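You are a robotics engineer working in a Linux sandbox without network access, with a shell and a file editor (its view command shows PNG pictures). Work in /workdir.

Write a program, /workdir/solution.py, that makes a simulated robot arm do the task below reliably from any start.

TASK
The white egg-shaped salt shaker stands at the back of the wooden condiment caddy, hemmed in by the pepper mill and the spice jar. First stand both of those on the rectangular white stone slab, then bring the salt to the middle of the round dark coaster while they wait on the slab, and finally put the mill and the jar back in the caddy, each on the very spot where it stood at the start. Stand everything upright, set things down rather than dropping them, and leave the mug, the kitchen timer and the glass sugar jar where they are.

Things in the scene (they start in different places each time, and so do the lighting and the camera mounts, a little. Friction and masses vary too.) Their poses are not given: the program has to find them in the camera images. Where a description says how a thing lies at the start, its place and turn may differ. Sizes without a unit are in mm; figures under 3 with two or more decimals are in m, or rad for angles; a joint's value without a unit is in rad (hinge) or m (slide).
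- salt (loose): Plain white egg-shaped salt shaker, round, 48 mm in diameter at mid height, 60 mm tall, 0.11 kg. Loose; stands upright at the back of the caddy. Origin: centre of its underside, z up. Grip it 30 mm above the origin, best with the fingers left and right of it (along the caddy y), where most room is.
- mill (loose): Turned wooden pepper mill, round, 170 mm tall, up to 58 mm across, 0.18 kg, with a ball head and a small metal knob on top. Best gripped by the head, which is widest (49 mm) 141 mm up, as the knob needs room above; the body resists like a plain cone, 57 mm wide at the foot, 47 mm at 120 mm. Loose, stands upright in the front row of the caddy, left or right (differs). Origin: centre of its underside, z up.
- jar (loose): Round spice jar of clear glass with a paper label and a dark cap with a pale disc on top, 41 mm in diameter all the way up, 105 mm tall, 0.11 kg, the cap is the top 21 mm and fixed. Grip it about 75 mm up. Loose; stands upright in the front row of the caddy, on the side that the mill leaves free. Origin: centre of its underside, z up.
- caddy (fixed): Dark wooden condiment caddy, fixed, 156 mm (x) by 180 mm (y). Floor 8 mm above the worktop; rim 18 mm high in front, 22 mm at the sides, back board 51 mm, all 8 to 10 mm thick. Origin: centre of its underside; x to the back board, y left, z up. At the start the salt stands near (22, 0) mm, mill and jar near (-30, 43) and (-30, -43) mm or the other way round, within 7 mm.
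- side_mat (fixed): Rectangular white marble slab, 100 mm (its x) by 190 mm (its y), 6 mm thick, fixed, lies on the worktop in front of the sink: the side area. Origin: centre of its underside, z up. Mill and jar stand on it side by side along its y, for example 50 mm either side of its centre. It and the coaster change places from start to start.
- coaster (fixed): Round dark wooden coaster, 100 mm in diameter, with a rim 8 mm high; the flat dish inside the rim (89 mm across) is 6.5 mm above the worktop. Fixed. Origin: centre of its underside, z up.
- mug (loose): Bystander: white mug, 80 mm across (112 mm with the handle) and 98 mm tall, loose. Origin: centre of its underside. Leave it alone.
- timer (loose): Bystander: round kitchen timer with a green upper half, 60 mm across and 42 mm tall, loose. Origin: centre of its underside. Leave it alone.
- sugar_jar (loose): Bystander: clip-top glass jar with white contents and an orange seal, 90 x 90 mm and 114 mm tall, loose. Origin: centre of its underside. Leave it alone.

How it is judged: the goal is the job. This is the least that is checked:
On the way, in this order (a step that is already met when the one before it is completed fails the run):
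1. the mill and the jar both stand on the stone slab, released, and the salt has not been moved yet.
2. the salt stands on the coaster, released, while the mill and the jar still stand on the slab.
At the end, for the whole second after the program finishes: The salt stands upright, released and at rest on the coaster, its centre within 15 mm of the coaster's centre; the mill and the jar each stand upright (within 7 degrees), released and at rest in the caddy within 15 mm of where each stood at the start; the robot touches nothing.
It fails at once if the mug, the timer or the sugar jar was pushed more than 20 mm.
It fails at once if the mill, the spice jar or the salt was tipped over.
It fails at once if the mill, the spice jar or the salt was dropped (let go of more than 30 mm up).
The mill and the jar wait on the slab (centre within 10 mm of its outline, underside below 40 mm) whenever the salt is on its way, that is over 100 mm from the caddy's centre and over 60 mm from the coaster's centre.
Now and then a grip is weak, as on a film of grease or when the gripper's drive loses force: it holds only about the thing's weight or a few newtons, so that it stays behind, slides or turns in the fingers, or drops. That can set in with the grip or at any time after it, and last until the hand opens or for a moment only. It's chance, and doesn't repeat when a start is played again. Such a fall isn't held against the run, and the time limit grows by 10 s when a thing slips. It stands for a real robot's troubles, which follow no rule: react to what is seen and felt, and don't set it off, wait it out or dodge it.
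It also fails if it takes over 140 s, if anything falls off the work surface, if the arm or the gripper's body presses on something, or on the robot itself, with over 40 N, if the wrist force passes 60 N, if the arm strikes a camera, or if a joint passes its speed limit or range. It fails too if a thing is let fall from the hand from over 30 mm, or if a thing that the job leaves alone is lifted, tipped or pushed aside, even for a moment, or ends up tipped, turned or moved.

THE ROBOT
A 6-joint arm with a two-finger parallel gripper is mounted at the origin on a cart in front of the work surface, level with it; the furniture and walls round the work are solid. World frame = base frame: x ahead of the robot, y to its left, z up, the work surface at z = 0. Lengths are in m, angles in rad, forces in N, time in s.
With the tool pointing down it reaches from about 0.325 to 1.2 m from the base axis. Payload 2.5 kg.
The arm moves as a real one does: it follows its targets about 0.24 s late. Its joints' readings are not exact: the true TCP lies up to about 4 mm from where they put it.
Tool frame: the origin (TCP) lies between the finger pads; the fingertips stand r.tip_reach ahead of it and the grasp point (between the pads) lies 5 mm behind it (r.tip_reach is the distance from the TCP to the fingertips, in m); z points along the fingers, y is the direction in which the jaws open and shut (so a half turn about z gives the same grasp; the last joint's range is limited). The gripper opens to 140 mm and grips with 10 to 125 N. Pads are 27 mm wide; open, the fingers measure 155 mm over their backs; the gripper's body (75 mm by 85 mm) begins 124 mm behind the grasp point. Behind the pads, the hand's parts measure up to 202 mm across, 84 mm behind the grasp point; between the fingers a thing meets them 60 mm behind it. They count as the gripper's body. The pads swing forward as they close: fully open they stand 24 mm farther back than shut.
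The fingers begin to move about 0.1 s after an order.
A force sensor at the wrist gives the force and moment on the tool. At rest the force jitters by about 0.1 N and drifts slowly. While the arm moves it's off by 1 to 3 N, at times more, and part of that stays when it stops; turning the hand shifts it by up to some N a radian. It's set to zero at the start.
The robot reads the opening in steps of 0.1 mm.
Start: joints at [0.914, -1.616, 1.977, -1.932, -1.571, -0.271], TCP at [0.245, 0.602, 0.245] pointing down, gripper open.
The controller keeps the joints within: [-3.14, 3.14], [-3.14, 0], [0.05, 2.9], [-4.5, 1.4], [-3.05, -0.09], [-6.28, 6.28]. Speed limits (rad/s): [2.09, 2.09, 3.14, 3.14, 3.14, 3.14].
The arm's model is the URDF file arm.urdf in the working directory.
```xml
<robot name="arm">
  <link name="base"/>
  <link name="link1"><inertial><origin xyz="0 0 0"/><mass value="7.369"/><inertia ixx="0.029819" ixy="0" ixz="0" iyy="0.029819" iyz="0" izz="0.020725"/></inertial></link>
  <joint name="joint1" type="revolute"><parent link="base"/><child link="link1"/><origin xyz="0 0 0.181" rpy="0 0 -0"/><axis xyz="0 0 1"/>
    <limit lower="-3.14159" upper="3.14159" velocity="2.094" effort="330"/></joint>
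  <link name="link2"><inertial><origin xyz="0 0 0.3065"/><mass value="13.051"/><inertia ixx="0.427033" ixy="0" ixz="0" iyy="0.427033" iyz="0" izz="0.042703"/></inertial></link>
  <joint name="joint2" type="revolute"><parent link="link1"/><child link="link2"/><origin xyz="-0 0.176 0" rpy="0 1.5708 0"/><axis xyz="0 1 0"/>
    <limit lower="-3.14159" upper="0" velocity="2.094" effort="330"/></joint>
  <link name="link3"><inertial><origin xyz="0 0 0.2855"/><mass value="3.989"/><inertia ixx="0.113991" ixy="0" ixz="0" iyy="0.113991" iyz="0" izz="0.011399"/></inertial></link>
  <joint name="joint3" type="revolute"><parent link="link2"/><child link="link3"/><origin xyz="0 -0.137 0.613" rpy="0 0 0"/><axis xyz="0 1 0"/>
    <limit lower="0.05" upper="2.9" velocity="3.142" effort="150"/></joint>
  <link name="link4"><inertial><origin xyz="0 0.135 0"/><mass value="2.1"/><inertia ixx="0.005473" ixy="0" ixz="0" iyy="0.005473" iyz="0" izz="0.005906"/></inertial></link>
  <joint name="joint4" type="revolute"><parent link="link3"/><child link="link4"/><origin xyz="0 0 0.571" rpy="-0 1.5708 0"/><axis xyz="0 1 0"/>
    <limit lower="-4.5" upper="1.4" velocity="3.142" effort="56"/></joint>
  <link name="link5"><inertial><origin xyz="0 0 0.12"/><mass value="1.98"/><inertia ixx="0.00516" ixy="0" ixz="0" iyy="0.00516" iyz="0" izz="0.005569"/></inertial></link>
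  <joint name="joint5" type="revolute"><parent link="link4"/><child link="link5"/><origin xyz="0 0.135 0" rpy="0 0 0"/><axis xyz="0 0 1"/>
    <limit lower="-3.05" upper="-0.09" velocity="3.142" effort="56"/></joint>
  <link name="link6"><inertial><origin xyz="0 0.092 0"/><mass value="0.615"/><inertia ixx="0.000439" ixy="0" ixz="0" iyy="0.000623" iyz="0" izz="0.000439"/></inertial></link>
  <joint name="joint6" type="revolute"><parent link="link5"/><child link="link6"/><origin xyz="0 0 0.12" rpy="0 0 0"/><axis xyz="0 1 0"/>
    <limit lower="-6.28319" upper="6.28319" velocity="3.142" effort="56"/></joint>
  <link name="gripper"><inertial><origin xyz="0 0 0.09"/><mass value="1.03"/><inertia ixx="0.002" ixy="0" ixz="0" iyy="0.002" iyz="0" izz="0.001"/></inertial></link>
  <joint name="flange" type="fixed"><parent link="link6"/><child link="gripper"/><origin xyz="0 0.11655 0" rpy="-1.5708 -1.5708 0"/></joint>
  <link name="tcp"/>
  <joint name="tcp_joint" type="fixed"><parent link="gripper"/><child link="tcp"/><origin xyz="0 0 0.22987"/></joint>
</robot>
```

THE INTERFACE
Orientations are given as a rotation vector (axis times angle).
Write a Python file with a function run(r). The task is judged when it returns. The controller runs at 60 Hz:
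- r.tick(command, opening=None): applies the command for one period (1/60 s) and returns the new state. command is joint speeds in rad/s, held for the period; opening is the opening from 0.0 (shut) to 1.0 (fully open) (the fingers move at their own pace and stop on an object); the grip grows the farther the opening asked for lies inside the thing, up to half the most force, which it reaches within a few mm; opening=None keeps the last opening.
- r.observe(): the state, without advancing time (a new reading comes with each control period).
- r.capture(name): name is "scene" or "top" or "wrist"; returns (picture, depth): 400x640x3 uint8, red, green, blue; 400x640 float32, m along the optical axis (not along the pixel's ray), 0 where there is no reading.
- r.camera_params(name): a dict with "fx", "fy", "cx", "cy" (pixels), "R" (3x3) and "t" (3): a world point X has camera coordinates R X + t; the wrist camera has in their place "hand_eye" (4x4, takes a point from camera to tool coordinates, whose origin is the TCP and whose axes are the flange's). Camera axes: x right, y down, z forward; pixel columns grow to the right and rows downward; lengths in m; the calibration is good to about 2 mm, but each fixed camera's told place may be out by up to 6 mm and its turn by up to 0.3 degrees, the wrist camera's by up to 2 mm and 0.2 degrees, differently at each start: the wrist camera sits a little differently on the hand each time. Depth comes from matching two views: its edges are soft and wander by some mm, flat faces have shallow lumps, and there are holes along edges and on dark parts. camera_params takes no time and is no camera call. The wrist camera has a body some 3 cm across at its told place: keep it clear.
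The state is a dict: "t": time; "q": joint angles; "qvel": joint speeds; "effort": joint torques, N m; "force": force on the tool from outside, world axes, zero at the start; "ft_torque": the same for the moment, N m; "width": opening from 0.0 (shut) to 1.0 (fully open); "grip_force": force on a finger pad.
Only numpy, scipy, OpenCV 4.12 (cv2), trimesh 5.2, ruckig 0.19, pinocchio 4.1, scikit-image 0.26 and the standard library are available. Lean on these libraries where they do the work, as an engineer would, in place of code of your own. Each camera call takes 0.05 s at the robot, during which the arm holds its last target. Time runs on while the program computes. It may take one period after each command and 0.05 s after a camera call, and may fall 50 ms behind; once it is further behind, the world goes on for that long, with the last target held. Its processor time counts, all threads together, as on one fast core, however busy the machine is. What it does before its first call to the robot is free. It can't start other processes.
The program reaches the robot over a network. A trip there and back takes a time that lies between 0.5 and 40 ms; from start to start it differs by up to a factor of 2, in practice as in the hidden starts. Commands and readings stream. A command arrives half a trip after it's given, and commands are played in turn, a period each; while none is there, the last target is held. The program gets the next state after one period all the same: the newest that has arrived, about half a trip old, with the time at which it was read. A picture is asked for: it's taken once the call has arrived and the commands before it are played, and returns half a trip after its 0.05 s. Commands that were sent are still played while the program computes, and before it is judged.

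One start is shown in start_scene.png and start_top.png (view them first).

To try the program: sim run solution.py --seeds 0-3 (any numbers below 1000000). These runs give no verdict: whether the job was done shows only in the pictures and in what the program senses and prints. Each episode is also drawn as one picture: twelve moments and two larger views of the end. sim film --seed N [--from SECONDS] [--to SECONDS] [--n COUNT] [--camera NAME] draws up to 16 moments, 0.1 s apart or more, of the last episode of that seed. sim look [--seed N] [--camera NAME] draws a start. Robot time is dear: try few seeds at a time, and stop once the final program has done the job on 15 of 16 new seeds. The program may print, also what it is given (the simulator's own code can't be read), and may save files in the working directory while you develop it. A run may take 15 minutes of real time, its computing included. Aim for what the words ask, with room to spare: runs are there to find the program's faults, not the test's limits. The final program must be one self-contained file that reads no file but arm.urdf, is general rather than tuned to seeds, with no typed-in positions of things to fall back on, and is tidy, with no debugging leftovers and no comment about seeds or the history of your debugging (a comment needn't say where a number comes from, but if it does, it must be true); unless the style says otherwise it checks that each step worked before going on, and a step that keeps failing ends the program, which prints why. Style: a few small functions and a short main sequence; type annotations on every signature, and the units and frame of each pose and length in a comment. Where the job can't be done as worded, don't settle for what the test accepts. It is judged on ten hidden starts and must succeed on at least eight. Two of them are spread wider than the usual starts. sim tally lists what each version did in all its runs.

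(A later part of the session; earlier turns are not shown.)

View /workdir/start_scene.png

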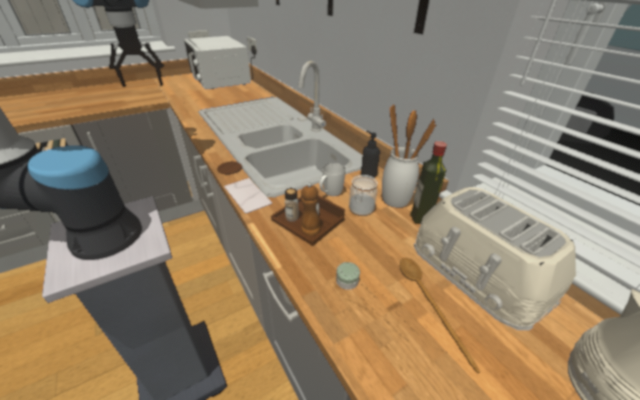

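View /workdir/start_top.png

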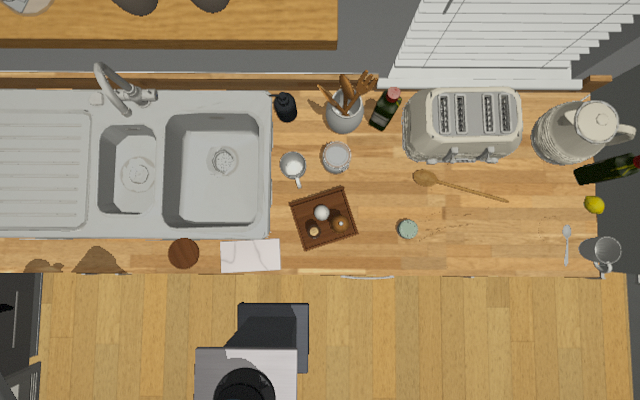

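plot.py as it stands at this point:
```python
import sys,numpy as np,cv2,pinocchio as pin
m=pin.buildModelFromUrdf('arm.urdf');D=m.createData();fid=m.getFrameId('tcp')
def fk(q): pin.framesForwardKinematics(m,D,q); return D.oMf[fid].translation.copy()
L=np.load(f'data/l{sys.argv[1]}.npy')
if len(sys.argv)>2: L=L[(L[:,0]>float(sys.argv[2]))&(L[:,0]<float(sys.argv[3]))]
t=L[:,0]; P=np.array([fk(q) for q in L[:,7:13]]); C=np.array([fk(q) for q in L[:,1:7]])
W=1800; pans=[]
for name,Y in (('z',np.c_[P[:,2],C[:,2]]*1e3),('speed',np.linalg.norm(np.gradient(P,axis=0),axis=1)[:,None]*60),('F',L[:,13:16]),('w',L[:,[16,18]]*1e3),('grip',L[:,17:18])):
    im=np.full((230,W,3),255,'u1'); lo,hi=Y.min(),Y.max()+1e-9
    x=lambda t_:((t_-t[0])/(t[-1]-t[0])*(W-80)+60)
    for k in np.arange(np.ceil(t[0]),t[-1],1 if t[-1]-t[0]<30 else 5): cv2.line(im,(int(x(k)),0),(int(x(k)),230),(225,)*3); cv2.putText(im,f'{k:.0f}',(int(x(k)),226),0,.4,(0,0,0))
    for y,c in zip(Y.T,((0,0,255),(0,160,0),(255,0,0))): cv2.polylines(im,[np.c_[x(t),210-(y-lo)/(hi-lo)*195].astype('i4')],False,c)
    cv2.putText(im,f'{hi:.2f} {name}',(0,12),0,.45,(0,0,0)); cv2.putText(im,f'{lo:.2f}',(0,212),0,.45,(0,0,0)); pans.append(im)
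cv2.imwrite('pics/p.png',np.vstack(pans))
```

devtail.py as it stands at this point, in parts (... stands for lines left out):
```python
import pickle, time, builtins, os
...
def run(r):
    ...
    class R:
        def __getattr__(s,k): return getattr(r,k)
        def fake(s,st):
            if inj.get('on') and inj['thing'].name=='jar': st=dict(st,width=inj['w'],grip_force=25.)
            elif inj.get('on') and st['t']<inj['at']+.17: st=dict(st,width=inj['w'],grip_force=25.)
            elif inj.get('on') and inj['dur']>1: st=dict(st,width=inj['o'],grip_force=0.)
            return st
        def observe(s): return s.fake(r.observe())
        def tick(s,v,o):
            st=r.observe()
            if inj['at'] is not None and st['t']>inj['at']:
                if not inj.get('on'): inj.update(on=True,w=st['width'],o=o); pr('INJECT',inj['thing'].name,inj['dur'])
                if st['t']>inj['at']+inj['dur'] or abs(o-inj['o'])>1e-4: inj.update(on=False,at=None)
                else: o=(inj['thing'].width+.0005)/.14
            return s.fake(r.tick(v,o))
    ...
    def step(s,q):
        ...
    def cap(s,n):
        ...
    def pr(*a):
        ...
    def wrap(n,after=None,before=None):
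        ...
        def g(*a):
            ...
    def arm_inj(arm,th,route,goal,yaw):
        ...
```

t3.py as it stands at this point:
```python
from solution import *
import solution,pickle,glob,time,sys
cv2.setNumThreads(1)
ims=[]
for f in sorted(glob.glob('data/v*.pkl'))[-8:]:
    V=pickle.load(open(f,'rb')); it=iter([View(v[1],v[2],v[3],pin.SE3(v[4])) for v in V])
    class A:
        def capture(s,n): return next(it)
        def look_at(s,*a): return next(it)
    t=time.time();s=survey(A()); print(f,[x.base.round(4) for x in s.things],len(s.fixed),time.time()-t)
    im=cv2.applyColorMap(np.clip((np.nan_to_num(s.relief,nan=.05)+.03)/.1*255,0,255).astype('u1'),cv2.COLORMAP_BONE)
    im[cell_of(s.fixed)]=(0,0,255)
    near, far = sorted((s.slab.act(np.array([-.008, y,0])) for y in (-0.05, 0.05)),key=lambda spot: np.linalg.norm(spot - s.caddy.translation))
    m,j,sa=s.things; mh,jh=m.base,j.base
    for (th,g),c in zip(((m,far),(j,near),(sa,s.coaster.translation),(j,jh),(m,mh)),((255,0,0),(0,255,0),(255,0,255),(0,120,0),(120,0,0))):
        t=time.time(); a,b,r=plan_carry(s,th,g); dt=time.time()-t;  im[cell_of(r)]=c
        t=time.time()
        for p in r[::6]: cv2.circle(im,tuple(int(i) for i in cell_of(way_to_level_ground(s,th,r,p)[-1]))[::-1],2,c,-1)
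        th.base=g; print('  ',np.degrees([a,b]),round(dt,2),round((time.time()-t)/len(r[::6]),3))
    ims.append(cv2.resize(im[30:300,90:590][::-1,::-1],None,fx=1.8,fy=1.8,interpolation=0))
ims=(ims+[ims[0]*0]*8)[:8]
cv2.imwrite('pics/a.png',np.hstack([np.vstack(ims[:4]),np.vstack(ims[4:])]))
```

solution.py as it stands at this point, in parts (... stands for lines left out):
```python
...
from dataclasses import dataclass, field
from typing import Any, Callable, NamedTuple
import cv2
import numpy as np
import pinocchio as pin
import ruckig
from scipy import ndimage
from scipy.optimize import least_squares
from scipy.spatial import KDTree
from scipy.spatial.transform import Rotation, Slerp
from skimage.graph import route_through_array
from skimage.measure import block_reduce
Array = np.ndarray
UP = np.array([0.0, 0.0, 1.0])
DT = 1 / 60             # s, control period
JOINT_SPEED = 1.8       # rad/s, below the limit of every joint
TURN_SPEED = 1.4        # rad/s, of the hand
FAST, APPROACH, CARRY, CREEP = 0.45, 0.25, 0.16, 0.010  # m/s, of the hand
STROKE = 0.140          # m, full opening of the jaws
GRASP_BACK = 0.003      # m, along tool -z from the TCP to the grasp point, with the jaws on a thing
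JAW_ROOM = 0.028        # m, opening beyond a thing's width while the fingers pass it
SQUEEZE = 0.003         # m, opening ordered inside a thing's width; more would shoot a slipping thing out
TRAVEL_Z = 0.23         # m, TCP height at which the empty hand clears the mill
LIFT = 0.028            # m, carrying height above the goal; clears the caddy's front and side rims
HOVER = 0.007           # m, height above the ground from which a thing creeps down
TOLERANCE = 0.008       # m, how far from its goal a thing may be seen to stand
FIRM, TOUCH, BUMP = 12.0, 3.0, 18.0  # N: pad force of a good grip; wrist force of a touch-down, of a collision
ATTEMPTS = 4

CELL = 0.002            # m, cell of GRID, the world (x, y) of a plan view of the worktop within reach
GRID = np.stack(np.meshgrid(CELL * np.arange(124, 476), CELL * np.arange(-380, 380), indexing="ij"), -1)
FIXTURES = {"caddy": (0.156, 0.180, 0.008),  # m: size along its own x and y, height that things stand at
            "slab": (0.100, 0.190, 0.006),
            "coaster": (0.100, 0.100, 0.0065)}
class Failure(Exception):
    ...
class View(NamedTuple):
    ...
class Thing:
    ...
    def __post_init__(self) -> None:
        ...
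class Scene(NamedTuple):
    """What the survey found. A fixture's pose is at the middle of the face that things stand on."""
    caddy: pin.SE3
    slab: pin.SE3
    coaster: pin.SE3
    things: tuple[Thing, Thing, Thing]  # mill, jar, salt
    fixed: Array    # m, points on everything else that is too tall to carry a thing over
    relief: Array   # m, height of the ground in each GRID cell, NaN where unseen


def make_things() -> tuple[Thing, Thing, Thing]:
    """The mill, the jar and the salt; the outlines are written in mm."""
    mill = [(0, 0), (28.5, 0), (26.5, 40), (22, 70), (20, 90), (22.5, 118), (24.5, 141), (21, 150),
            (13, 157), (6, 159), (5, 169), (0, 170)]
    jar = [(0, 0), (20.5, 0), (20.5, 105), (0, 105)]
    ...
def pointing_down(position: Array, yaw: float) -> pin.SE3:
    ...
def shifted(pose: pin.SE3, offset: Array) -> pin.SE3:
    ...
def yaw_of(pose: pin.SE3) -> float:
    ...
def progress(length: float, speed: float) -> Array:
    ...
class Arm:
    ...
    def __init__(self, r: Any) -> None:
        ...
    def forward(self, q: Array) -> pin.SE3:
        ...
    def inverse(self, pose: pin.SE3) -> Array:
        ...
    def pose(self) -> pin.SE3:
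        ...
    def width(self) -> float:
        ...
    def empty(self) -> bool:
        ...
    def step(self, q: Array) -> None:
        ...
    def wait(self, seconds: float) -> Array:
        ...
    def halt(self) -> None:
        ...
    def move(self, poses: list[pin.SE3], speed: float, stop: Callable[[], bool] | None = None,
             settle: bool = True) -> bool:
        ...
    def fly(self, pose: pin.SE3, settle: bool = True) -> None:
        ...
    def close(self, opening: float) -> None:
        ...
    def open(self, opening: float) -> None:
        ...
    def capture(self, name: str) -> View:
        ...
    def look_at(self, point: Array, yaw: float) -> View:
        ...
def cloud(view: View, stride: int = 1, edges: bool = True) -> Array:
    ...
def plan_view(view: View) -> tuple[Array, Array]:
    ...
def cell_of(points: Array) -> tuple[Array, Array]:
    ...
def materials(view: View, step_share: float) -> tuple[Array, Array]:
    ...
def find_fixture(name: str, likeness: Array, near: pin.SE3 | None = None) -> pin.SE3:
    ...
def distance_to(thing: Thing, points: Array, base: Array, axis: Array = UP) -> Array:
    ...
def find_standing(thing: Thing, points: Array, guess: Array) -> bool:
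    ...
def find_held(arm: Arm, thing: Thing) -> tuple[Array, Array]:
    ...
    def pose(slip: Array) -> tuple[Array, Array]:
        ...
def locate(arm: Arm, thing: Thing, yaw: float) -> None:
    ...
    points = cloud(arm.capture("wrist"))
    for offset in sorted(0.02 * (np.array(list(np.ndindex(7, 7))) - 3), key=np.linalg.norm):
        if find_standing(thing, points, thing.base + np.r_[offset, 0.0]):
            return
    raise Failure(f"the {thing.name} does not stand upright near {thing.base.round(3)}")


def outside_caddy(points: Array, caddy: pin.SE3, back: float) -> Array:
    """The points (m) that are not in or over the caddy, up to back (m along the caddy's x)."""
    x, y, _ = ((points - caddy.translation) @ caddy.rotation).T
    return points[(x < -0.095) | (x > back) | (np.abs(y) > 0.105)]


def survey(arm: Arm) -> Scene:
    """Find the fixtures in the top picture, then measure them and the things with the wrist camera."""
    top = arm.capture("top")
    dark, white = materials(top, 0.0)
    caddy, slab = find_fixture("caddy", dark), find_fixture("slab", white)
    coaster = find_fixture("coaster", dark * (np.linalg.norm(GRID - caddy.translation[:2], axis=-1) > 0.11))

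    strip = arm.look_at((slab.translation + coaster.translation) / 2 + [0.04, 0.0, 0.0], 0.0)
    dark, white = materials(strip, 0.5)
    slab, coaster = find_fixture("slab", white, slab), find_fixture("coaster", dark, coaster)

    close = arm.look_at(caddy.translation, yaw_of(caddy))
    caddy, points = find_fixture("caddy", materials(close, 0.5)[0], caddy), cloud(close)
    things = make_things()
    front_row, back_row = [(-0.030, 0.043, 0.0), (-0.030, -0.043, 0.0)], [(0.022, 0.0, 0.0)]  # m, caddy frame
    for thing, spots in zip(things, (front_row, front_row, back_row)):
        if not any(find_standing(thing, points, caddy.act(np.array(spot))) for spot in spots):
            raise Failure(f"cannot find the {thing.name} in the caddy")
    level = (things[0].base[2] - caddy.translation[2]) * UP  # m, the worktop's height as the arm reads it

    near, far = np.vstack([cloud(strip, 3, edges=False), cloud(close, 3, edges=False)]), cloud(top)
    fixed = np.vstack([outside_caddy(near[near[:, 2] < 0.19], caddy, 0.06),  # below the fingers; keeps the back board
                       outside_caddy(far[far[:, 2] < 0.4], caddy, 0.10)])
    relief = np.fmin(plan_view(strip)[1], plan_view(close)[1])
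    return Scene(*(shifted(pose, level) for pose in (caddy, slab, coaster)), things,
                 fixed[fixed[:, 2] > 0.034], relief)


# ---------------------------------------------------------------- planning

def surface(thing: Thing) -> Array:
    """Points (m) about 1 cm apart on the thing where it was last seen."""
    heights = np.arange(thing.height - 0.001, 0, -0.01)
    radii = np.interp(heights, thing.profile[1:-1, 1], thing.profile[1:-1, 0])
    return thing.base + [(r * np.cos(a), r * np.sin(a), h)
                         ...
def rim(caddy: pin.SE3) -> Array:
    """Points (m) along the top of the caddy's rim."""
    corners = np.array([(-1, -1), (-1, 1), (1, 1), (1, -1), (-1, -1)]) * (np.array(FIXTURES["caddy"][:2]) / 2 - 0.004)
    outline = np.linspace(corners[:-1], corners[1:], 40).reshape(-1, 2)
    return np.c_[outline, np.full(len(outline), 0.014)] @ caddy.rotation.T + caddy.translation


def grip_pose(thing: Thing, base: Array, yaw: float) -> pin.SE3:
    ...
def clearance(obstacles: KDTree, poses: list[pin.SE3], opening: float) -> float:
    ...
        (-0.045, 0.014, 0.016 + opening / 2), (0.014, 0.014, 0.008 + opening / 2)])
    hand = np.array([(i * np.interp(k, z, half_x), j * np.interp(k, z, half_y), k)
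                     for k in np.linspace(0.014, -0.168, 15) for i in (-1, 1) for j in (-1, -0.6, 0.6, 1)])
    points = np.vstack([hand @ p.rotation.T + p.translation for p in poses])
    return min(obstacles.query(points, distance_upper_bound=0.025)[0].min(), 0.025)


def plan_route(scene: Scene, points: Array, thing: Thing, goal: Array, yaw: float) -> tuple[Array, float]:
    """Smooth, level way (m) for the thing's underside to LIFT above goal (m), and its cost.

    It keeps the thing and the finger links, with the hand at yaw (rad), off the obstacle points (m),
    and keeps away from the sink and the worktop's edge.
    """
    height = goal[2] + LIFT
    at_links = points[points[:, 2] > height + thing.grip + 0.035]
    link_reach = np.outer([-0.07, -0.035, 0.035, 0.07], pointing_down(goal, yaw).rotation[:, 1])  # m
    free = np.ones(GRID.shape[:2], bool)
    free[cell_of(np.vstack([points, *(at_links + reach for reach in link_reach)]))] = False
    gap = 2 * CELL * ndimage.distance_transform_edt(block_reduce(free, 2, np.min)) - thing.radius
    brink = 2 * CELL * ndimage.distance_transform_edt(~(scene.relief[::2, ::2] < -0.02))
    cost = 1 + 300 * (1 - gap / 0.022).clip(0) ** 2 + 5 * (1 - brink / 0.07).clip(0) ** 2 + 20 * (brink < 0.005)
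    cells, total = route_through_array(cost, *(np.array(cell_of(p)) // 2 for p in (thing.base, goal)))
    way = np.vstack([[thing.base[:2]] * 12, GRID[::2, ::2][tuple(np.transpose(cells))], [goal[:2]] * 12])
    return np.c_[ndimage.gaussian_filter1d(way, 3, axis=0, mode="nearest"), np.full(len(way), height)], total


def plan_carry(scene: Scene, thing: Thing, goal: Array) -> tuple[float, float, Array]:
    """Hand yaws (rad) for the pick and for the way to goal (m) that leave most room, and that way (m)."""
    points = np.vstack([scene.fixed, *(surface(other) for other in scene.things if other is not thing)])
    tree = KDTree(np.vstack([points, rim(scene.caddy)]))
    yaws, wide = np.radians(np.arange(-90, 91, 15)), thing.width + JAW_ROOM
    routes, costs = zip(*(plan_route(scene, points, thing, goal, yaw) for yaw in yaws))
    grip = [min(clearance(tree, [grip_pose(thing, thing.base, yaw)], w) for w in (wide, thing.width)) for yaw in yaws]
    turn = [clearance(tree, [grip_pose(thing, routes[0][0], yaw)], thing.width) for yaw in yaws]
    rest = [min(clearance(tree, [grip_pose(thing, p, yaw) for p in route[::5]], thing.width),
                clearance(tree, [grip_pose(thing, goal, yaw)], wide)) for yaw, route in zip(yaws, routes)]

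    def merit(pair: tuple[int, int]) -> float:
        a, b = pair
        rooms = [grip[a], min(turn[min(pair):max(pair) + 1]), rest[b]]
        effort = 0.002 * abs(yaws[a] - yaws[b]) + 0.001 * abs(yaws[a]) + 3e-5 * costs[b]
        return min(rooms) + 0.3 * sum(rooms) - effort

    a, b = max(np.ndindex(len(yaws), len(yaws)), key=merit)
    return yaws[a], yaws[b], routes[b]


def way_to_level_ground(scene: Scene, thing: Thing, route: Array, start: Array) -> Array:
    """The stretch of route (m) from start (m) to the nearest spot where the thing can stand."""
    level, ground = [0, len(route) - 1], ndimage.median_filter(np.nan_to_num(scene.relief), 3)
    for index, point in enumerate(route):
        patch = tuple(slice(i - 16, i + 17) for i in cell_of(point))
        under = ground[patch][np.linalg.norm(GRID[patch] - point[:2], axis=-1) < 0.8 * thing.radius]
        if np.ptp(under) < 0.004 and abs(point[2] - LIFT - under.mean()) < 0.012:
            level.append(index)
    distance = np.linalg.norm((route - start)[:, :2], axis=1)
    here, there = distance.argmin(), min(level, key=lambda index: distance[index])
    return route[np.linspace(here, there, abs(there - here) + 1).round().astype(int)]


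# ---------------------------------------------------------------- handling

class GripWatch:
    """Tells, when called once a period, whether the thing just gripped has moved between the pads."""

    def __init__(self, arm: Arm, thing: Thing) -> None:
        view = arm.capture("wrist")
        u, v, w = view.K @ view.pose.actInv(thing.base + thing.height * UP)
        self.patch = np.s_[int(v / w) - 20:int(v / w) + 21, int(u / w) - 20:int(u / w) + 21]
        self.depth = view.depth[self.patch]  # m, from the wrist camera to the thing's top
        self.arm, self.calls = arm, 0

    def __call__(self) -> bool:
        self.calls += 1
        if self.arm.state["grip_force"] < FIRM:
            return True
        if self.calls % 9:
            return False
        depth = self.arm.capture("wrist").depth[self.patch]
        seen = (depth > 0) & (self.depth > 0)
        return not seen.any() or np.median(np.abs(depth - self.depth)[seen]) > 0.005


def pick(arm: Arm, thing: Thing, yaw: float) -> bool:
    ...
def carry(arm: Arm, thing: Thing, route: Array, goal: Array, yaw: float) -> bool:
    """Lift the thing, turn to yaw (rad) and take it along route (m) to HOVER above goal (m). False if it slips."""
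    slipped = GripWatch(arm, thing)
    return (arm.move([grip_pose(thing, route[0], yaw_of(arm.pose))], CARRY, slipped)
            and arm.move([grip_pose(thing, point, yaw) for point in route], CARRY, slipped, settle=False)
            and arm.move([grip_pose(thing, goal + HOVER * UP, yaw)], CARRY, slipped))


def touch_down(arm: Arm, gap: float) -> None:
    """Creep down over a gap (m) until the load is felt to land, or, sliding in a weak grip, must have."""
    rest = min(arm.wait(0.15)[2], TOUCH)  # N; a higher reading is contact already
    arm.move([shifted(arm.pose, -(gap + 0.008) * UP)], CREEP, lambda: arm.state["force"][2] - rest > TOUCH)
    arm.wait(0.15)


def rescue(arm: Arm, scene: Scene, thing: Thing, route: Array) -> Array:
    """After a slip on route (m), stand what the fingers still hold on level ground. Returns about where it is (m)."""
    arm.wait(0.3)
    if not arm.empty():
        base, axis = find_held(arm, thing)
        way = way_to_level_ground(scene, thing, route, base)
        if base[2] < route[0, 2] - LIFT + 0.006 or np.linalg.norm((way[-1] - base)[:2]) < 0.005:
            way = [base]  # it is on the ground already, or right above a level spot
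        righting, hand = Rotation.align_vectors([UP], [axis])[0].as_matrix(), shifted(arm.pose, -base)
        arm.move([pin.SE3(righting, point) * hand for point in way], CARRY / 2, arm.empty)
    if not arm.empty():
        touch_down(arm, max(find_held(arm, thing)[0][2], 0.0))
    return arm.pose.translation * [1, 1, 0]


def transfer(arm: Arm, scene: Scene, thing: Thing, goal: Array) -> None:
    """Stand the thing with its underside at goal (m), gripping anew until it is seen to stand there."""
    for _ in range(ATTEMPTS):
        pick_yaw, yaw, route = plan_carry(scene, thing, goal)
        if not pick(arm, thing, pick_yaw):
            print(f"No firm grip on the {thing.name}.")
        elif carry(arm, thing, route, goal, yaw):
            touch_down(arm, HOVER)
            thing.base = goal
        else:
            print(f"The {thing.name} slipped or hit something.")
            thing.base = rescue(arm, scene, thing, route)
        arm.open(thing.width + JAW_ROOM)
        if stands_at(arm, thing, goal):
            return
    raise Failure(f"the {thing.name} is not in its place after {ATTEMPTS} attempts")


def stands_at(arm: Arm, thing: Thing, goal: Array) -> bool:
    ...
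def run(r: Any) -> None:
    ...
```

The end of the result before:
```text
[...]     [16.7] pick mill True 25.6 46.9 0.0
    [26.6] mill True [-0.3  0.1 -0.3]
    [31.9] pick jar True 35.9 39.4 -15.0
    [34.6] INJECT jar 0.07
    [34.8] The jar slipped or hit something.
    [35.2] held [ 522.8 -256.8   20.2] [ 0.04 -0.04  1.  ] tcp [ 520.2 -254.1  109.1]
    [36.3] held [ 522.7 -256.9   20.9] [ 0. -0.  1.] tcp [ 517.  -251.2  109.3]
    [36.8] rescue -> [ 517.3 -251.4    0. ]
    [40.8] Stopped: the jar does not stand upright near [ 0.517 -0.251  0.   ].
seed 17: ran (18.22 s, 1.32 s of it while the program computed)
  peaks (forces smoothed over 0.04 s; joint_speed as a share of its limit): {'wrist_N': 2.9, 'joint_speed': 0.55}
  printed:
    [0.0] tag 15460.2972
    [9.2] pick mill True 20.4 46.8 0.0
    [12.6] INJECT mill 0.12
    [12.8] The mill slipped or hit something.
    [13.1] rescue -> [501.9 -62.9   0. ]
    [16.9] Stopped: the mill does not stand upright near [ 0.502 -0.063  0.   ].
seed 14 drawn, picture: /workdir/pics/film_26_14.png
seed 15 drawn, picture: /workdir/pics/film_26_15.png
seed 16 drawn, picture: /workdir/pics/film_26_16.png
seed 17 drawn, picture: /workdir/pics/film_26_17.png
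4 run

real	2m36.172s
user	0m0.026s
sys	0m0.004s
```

```bash
cd /workdir; sim film --seed 15 --from 11.2 --to 13.4 --n 12 --camera wrist; sim film --seed 17 --from 12.6 --to 14.8 --n 12 --camera wrist;  sim film --seed 16 --from 34.6 --to 38 --n 12 --camera wrist; python - <<'E'
import cv2,glob,numpy as np,os
f=sorted(glob.glob('pics/part_*'),key=os.path.getmtime)[-3:]; print(f)
cv2.imwrite('pics/a.png',np.vstack([cv2.imread(x) for x in f]))
E
python plot.py 15460.3114 34 38
```

View /workdir/pics/a.png

View /workdir/pics/p.png

```text
picture: /workdir/pics/part_2_15.png
picture: /workdir/pics/part_3_17.png
picture: /workdir/pics/part_4_16.png
['pics/part_2_15.png', 'pics/part_3_17.png', 'pics/part_4_16.png']
```

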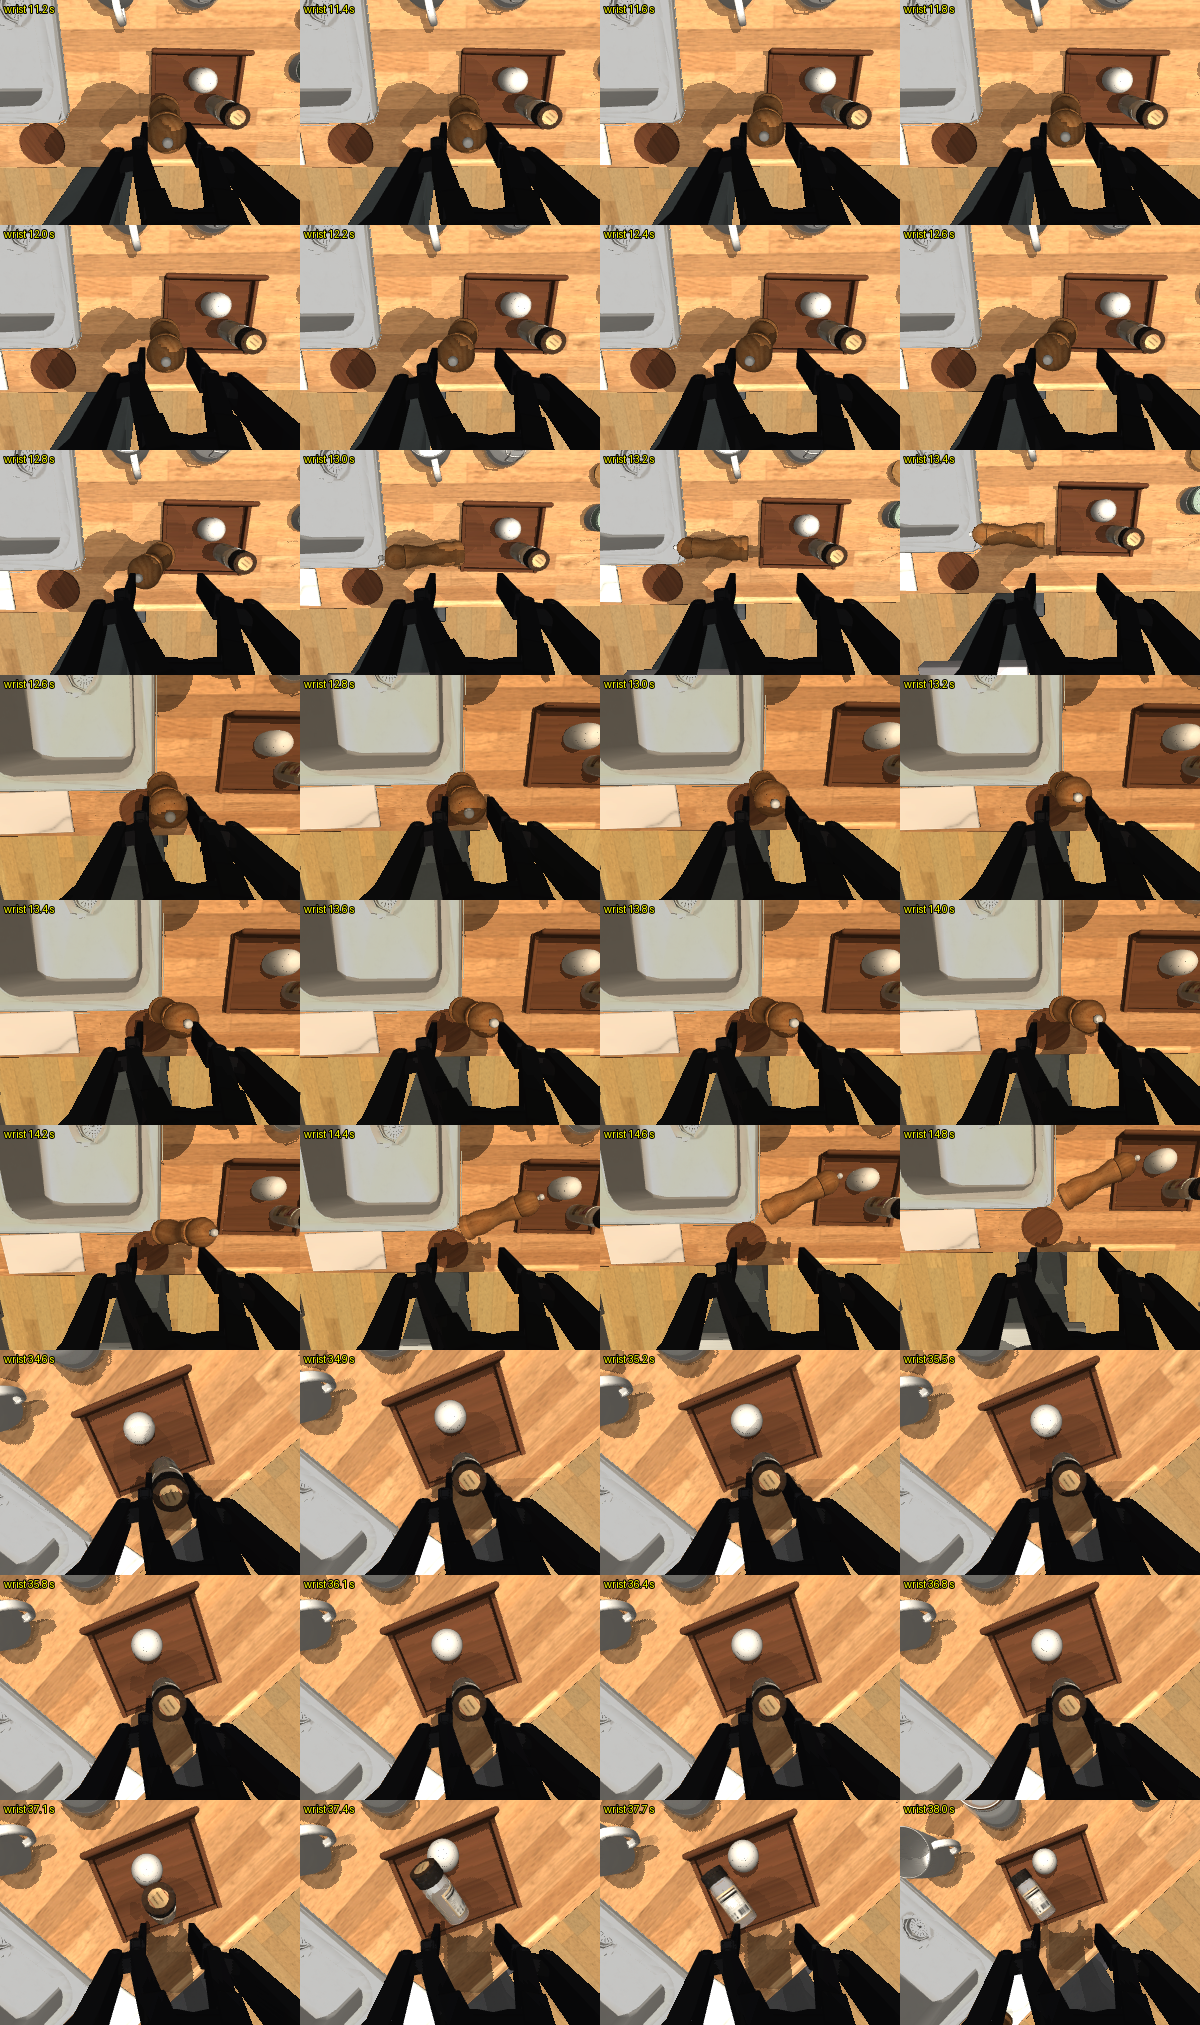

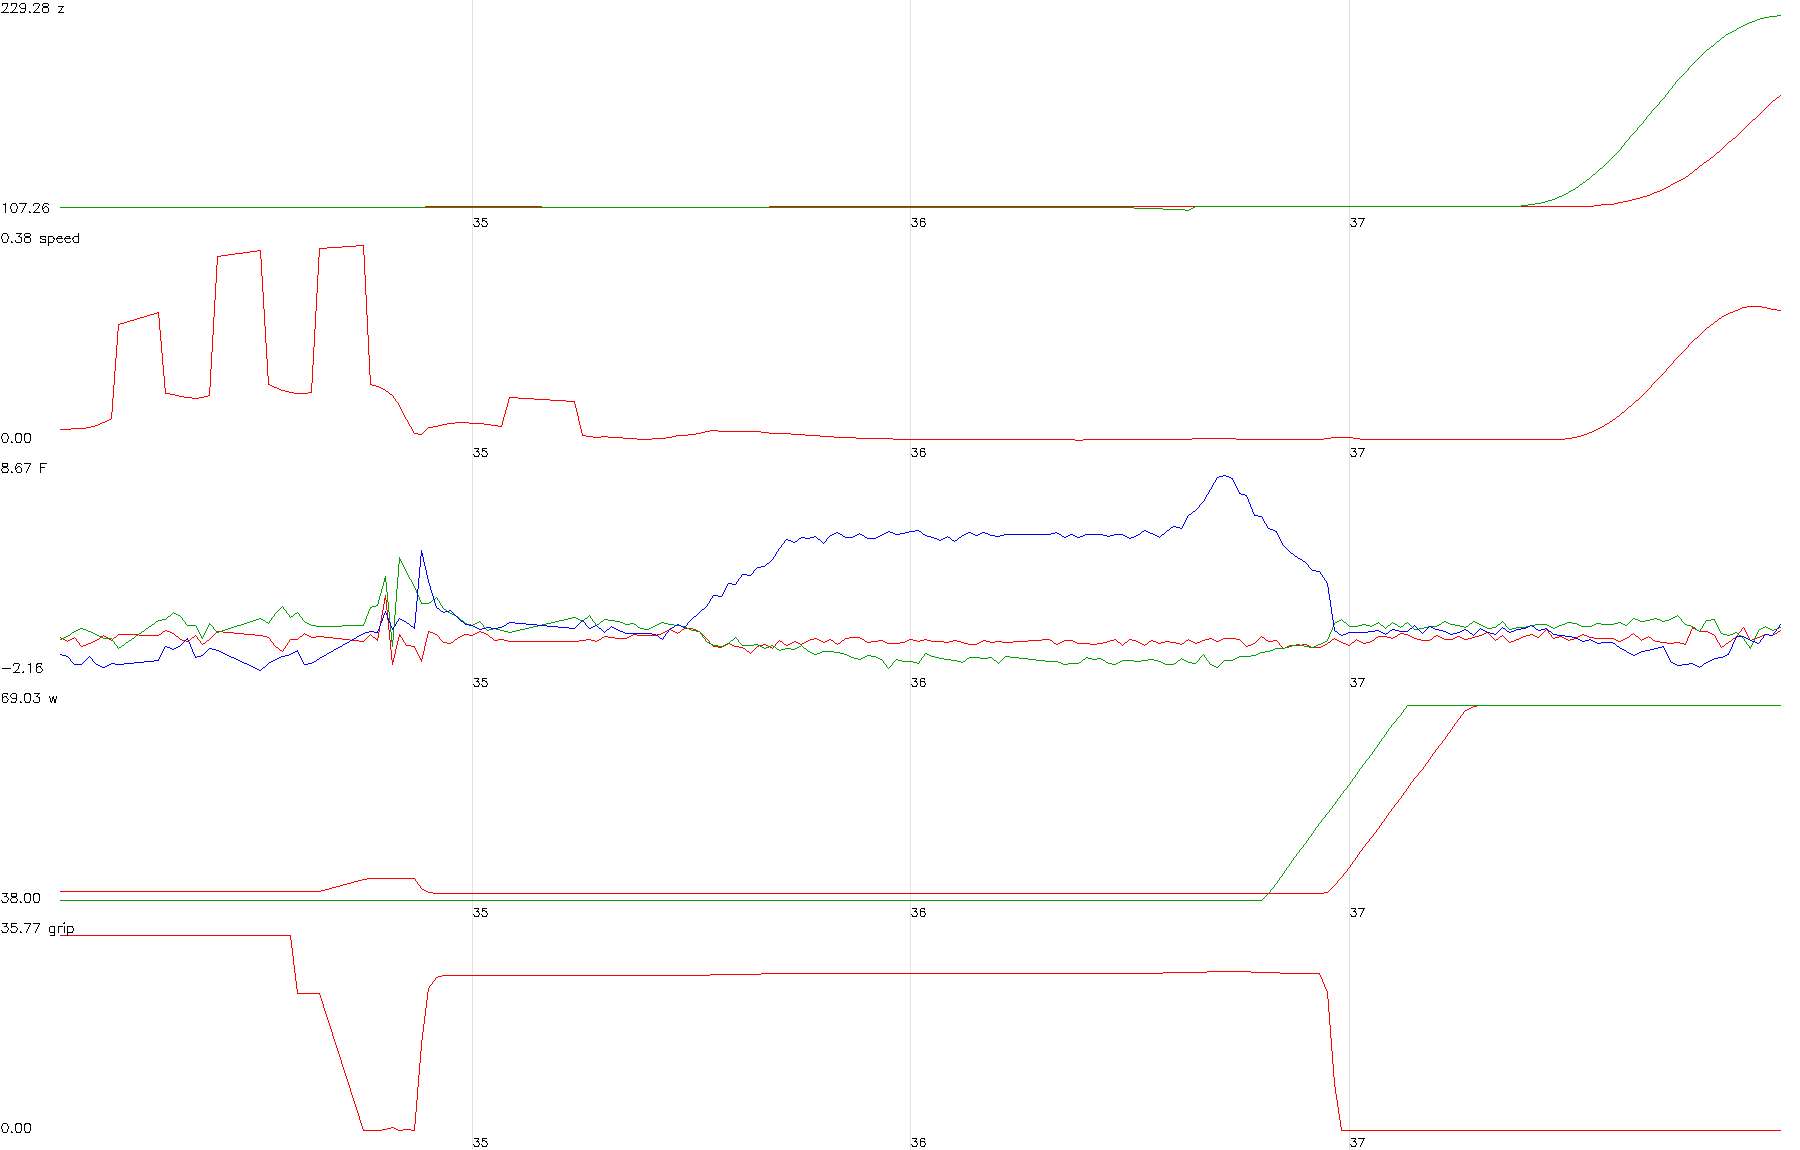

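```bash
cd /workdir; python - <<'E'
s=open('solution.py').read()
def rep(a,b):
    global s
    assert a in s,a
    s=s.replace(a,b)
rep('''LIFT = 0.028            # m, carrying height above the goal; clears the caddy's front and side rims
''','''RIM = 0.014             # m, height of the caddy's side rims above its floor
LIFT = 0.013            # m, gap under a carried thing, small so that a slip is only a short fall
''')
rep('''    relief: Array   # m, height of the ground in each GRID cell, NaN where unseen
''','''    ground: Array   # m, height in each GRID cell; the caddy and what is unseen count as rim-high
    level: Array    # whether a thing could stand in each GRID cell
''')
a=s.index('def outside_caddy'); b=s.index('def survey')
s=s[:a]+'''def over_caddy(points: Array, caddy: pin.SE3, margin: float) -> Array:
    """Whether the (x, y) of points (m) lie within margin (m) of the caddy's outline or inside it."""
    local = (points[..., :2] - caddy.translation[:2]) @ caddy.rotation[:2, :2]
    return (np.abs(local) < np.array(FIXTURES["caddy"][:2]) / 2 + margin).all(axis=-1)


def map_obstacles(top: View, wrist: list[View], caddy: pin.SE3) -> Array:
    """Points (m) higher than the caddy's side rims, but for the fingers and the things in the caddy."""
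    far, near = cloud(top), np.vstack([cloud(view, 3, edges=False) for view in wrist])
    back_board = (near - caddy.translation) @ caddy.rotation[:, 0] > 0.06
    points = np.vstack([far[(far[:, 2] < 0.4) & ~over_caddy(far, caddy, 0.018)],
                        near[(near[:, 2] < 0.19) & (back_board | ~over_caddy(near, caddy, 0.015))]])
    return points[points[:, 2] > caddy.translation[2] + RIM + 0.008]


def map_ground(wrist: list[View], caddy: pin.SE3) -> tuple[Array, Array]:
    """Scene.ground (m) and Scene.level."""
    rim_z = caddy.translation[2] + RIM
    ground = ndimage.median_filter(np.fmin.reduce([plan_view(view)[1] for view in wrist], initial=rim_z), 5)
    ground[over_caddy(GRID, caddy, 0.004)] = rim_z
    low, high = ndimage.minimum_filter(ground, 19), ndimage.maximum_filter(ground, 19)
    return ground, (high - low < 0.004) & (low > -0.01) & (high < rim_z - 0.005)


'''+s[b:]
a=s.index('    level = (things[0]'); b=s.index('# ---------------------------------------------------------------- planning')
s=s[:a]+'''    offset = (things[0].base[2] - caddy.translation[2]) * UP  # m, the worktop's height as the arm reads it
    caddy, slab, coaster = (shifted(pose, offset) for pose in (caddy, slab, coaster))
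    return Scene(caddy, slab, coaster, things, map_obstacles(top, [strip, close], caddy),
                 *map_ground([strip, close], caddy))


'''+s[b:]
rep('np.full(len(outline), 0.014)','np.full(len(outline), RIM)')
a=s.index('def plan_route'); b=s.index('def plan_carry')
s=s[:a]+'''def plan_route(scene: Scene, points: Array, thing: Thing, goal: Array, yaw: float) -> tuple[Array, float]:
    """Smooth way (m) for the thing's underside, LIFT above the ground, to above goal (m), and its cost.

    It keeps the thing and the finger links, with the hand at yaw (rad), off the obstacle points (m),
    keeps away from the sink and the worktop's edge, and prefers level ground.
    """
    at_links = points[points[:, 2] > goal[2] + LIFT + thing.grip + 0.035]
    link_reach = np.outer([-0.07, -0.035, 0.035, 0.07], pointing_down(goal, yaw).rotation[:, 1])  # m
    free = np.ones(GRID.shape[:2], bool)
    free[cell_of(np.vstack([points, *(at_links + reach for reach in link_reach)]))] = False
    gap = 2 * CELL * ndimage.distance_transform_edt(block_reduce(free, 2, np.min)) - thing.radius
    brink = 2 * CELL * ndimage.distance_transform_edt(scene.ground[::2, ::2] > -0.02)
    cost = (1 + 300 * (1 - gap / 0.022).clip(0) ** 2 + 10 * (1 - brink / 0.07).clip(0) ** 2
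            + 20 * (brink < 0.005) + 1.5 * ~scene.level[::2, ::2])
    cells, total = route_through_array(cost, *(np.array(cell_of(p)) // 2 for p in (thing.base, goal)))
    way = np.vstack([[thing.base[:2]] * 12, GRID[::2, ::2][tuple(np.transpose(cells))], [goal[:2]] * 12])
    under = ndimage.maximum_filter(scene.ground[::2, ::2], 25)[tuple(i // 2 for i in cell_of(way))]
    way = np.c_[way, np.maximum(under, scene.slab.translation[2]) + LIFT]
    return ndimage.gaussian_filter1d(way, 3, axis=0, mode="nearest"), total


'''+s[b:]
a=s.index('def way_to_level_ground'); b=s.index('# ---------------------------------------------------------------- handling')
s=s[:a]+'''def way_to_level_ground(scene: Scene, route: Array, start: Array) -> Array:
    """The stretch of route (m) from start (m) to the nearest spot where a thing can stand."""
    distance, level = np.linalg.norm((route - start)[:, :2], axis=1), scene.level[cell_of(route)]
    level[[0, -1]] = True
    here, there = distance.argmin(), np.where(level, distance, np.inf).argmin()
    return route[np.linspace(here, there, abs(there - here) + 1).round().astype(int)]


'''+s[b:]
rep('''    """Tells, when called once a period, whether the thing just gripped has moved between the pads."""

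    def __init__(self, arm: Arm, thing: Thing) -> None:
        view = arm.capture("wrist")
        u, v, w = view.K @ view.pose.actInv(thing.base + thing.height * UP)
''','''    """Tells, when called once a period, whether the grip has failed or the thing has moved in it."""

    def __init__(self, arm: Arm, top: Array) -> None:
        """top (m) is where the top of the held thing is now."""
        view = arm.capture("wrist")
        u, v, w = view.K @ view.pose.actInv(top)
''')
rep('self.arm, self.calls = arm, 0','self.arm, self.force, self.calls = arm, arm.state["grip_force"], 0')
rep('self.arm.state["grip_force"] < FIRM:','self.arm.state["grip_force"] < self.force / 2:')
rep('GripWatch(arm, thing)','GripWatch(arm, thing.base + thing.height * UP)')
a=s.index('def rescue'); b=s.index('def transfer')
s=s[:a]+'''def rescue(arm: Arm, scene: Scene, thing: Thing, route: Array) -> Array:
    """After a slip on route (m), stand what the fingers still hold on level ground. Returns about where it is (m)."""
    arm.wait(0.3)
    if not arm.empty():
        base, axis = find_held(arm, thing)
        righting, hand = Rotation.align_vectors([UP], [axis])[0].as_matrix(), shifted(arm.pose, -base)
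        way = way_to_level_ground(scene, route, base)
        if np.linalg.norm((way[-1] - base)[:2]) < 0.005:
            arm.move([pin.SE3(righting, base) * hand], CARRY / 2, arm.empty)
        else:
            poses, slipped = [pin.SE3(righting, p) * hand for p in way], GripWatch(arm, base + thing.height * axis)
            if arm.move(poses[:1], CARRY / 2, slipped):
                arm.move(poses, CARRY / 2, slipped)
    if not arm.empty():
        touch_down(arm, max(find_held(arm, thing)[0][2], 0.0))
    return arm.pose.translation * [1, 1, 0]


'''+s[b:]
open('solution.py','w').write(s)
d=open('devtail.py').read()
d=d.replace("""            elif inj.get('on') and inj['dur']>1: st=dict(st,width=inj['o'],grip_force=0.)
""","").replace("st['t']<inj['at']+.17","st['t']<inj['at']+.22").replace("grip_force=25.","grip_force=inj['g']").replace("w=st['width'],","w=st['width'],g=st['grip_force'],")
open('devtail.py','w').write(d)
t=open('t3.py').read()
t=t.replace("np.nan_to_num(s.relief,nan=.05)","s.ground").replace("im[cell_of(s.fixed)]","im[s.level,1]+=40; im[cell_of(s.fixed)]").replace("way_to_level_ground(s,th,r,p)[-1]","p").replace("[::-1],2,c,-1)","[::-1],2 if p[2]>g[2]+.022 else 0,c,-1)").replace("round(dt,2),","round(dt,2),(r[:,2].min()*1e3).round(),(r[:,2].max()*1e3).round(),")
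open('t3.py','w').write(t)
E
python t3.py | head -14
```

View /workdir/pics/a.png

```text
data/v15187.6885.pkl [array([ 0.5288, -0.3308,  0.0118]), array([ 0.5114, -0.4184,  0.0125]), array([ 0.5717, -0.3839,  0.0115])] 56519 0.7966537475585938
   [0. 0.] 0.22 23.0 39.0 0.0
   [45. 45.] 0.3 23.0 39.0 0.0
   [0. 0.] 0.34 23.0 39.0 0.0
   [45. 45.] 0.24 23.0 39.0 0.0
   [0. 0.] 0.21 23.0 39.0 0.0
data/v15187.7288.pkl [array([ 0.4751, -0.1801,  0.0085]), array([ 0.4753, -0.2669,  0.0087]), array([ 0.5251, -0.2271,  0.0076])] 57432 0.6808466911315918
   [0. 0.] 0.22 20.0 36.0 0.0
   [45. 45.] 0.3 20.0 36.0 0.0
   [0. 0.] 0.24 20.0 36.0 0.0
   [45. 45.] 0.24 20.0 36.0 0.0
   [0. 0.] 0.26 20.0 36.0 0.0
data/v15187.7383.pkl [array([ 0.5154, -0.192 ,  0.0112]), array([ 0.5135, -0.2746,  0.0113]), array([ 0.5661, -0.2383,  0.01  ])] 56101 0.7064313888549805
   [0. 0.] 0.19 22.0 38.0 0.0
```

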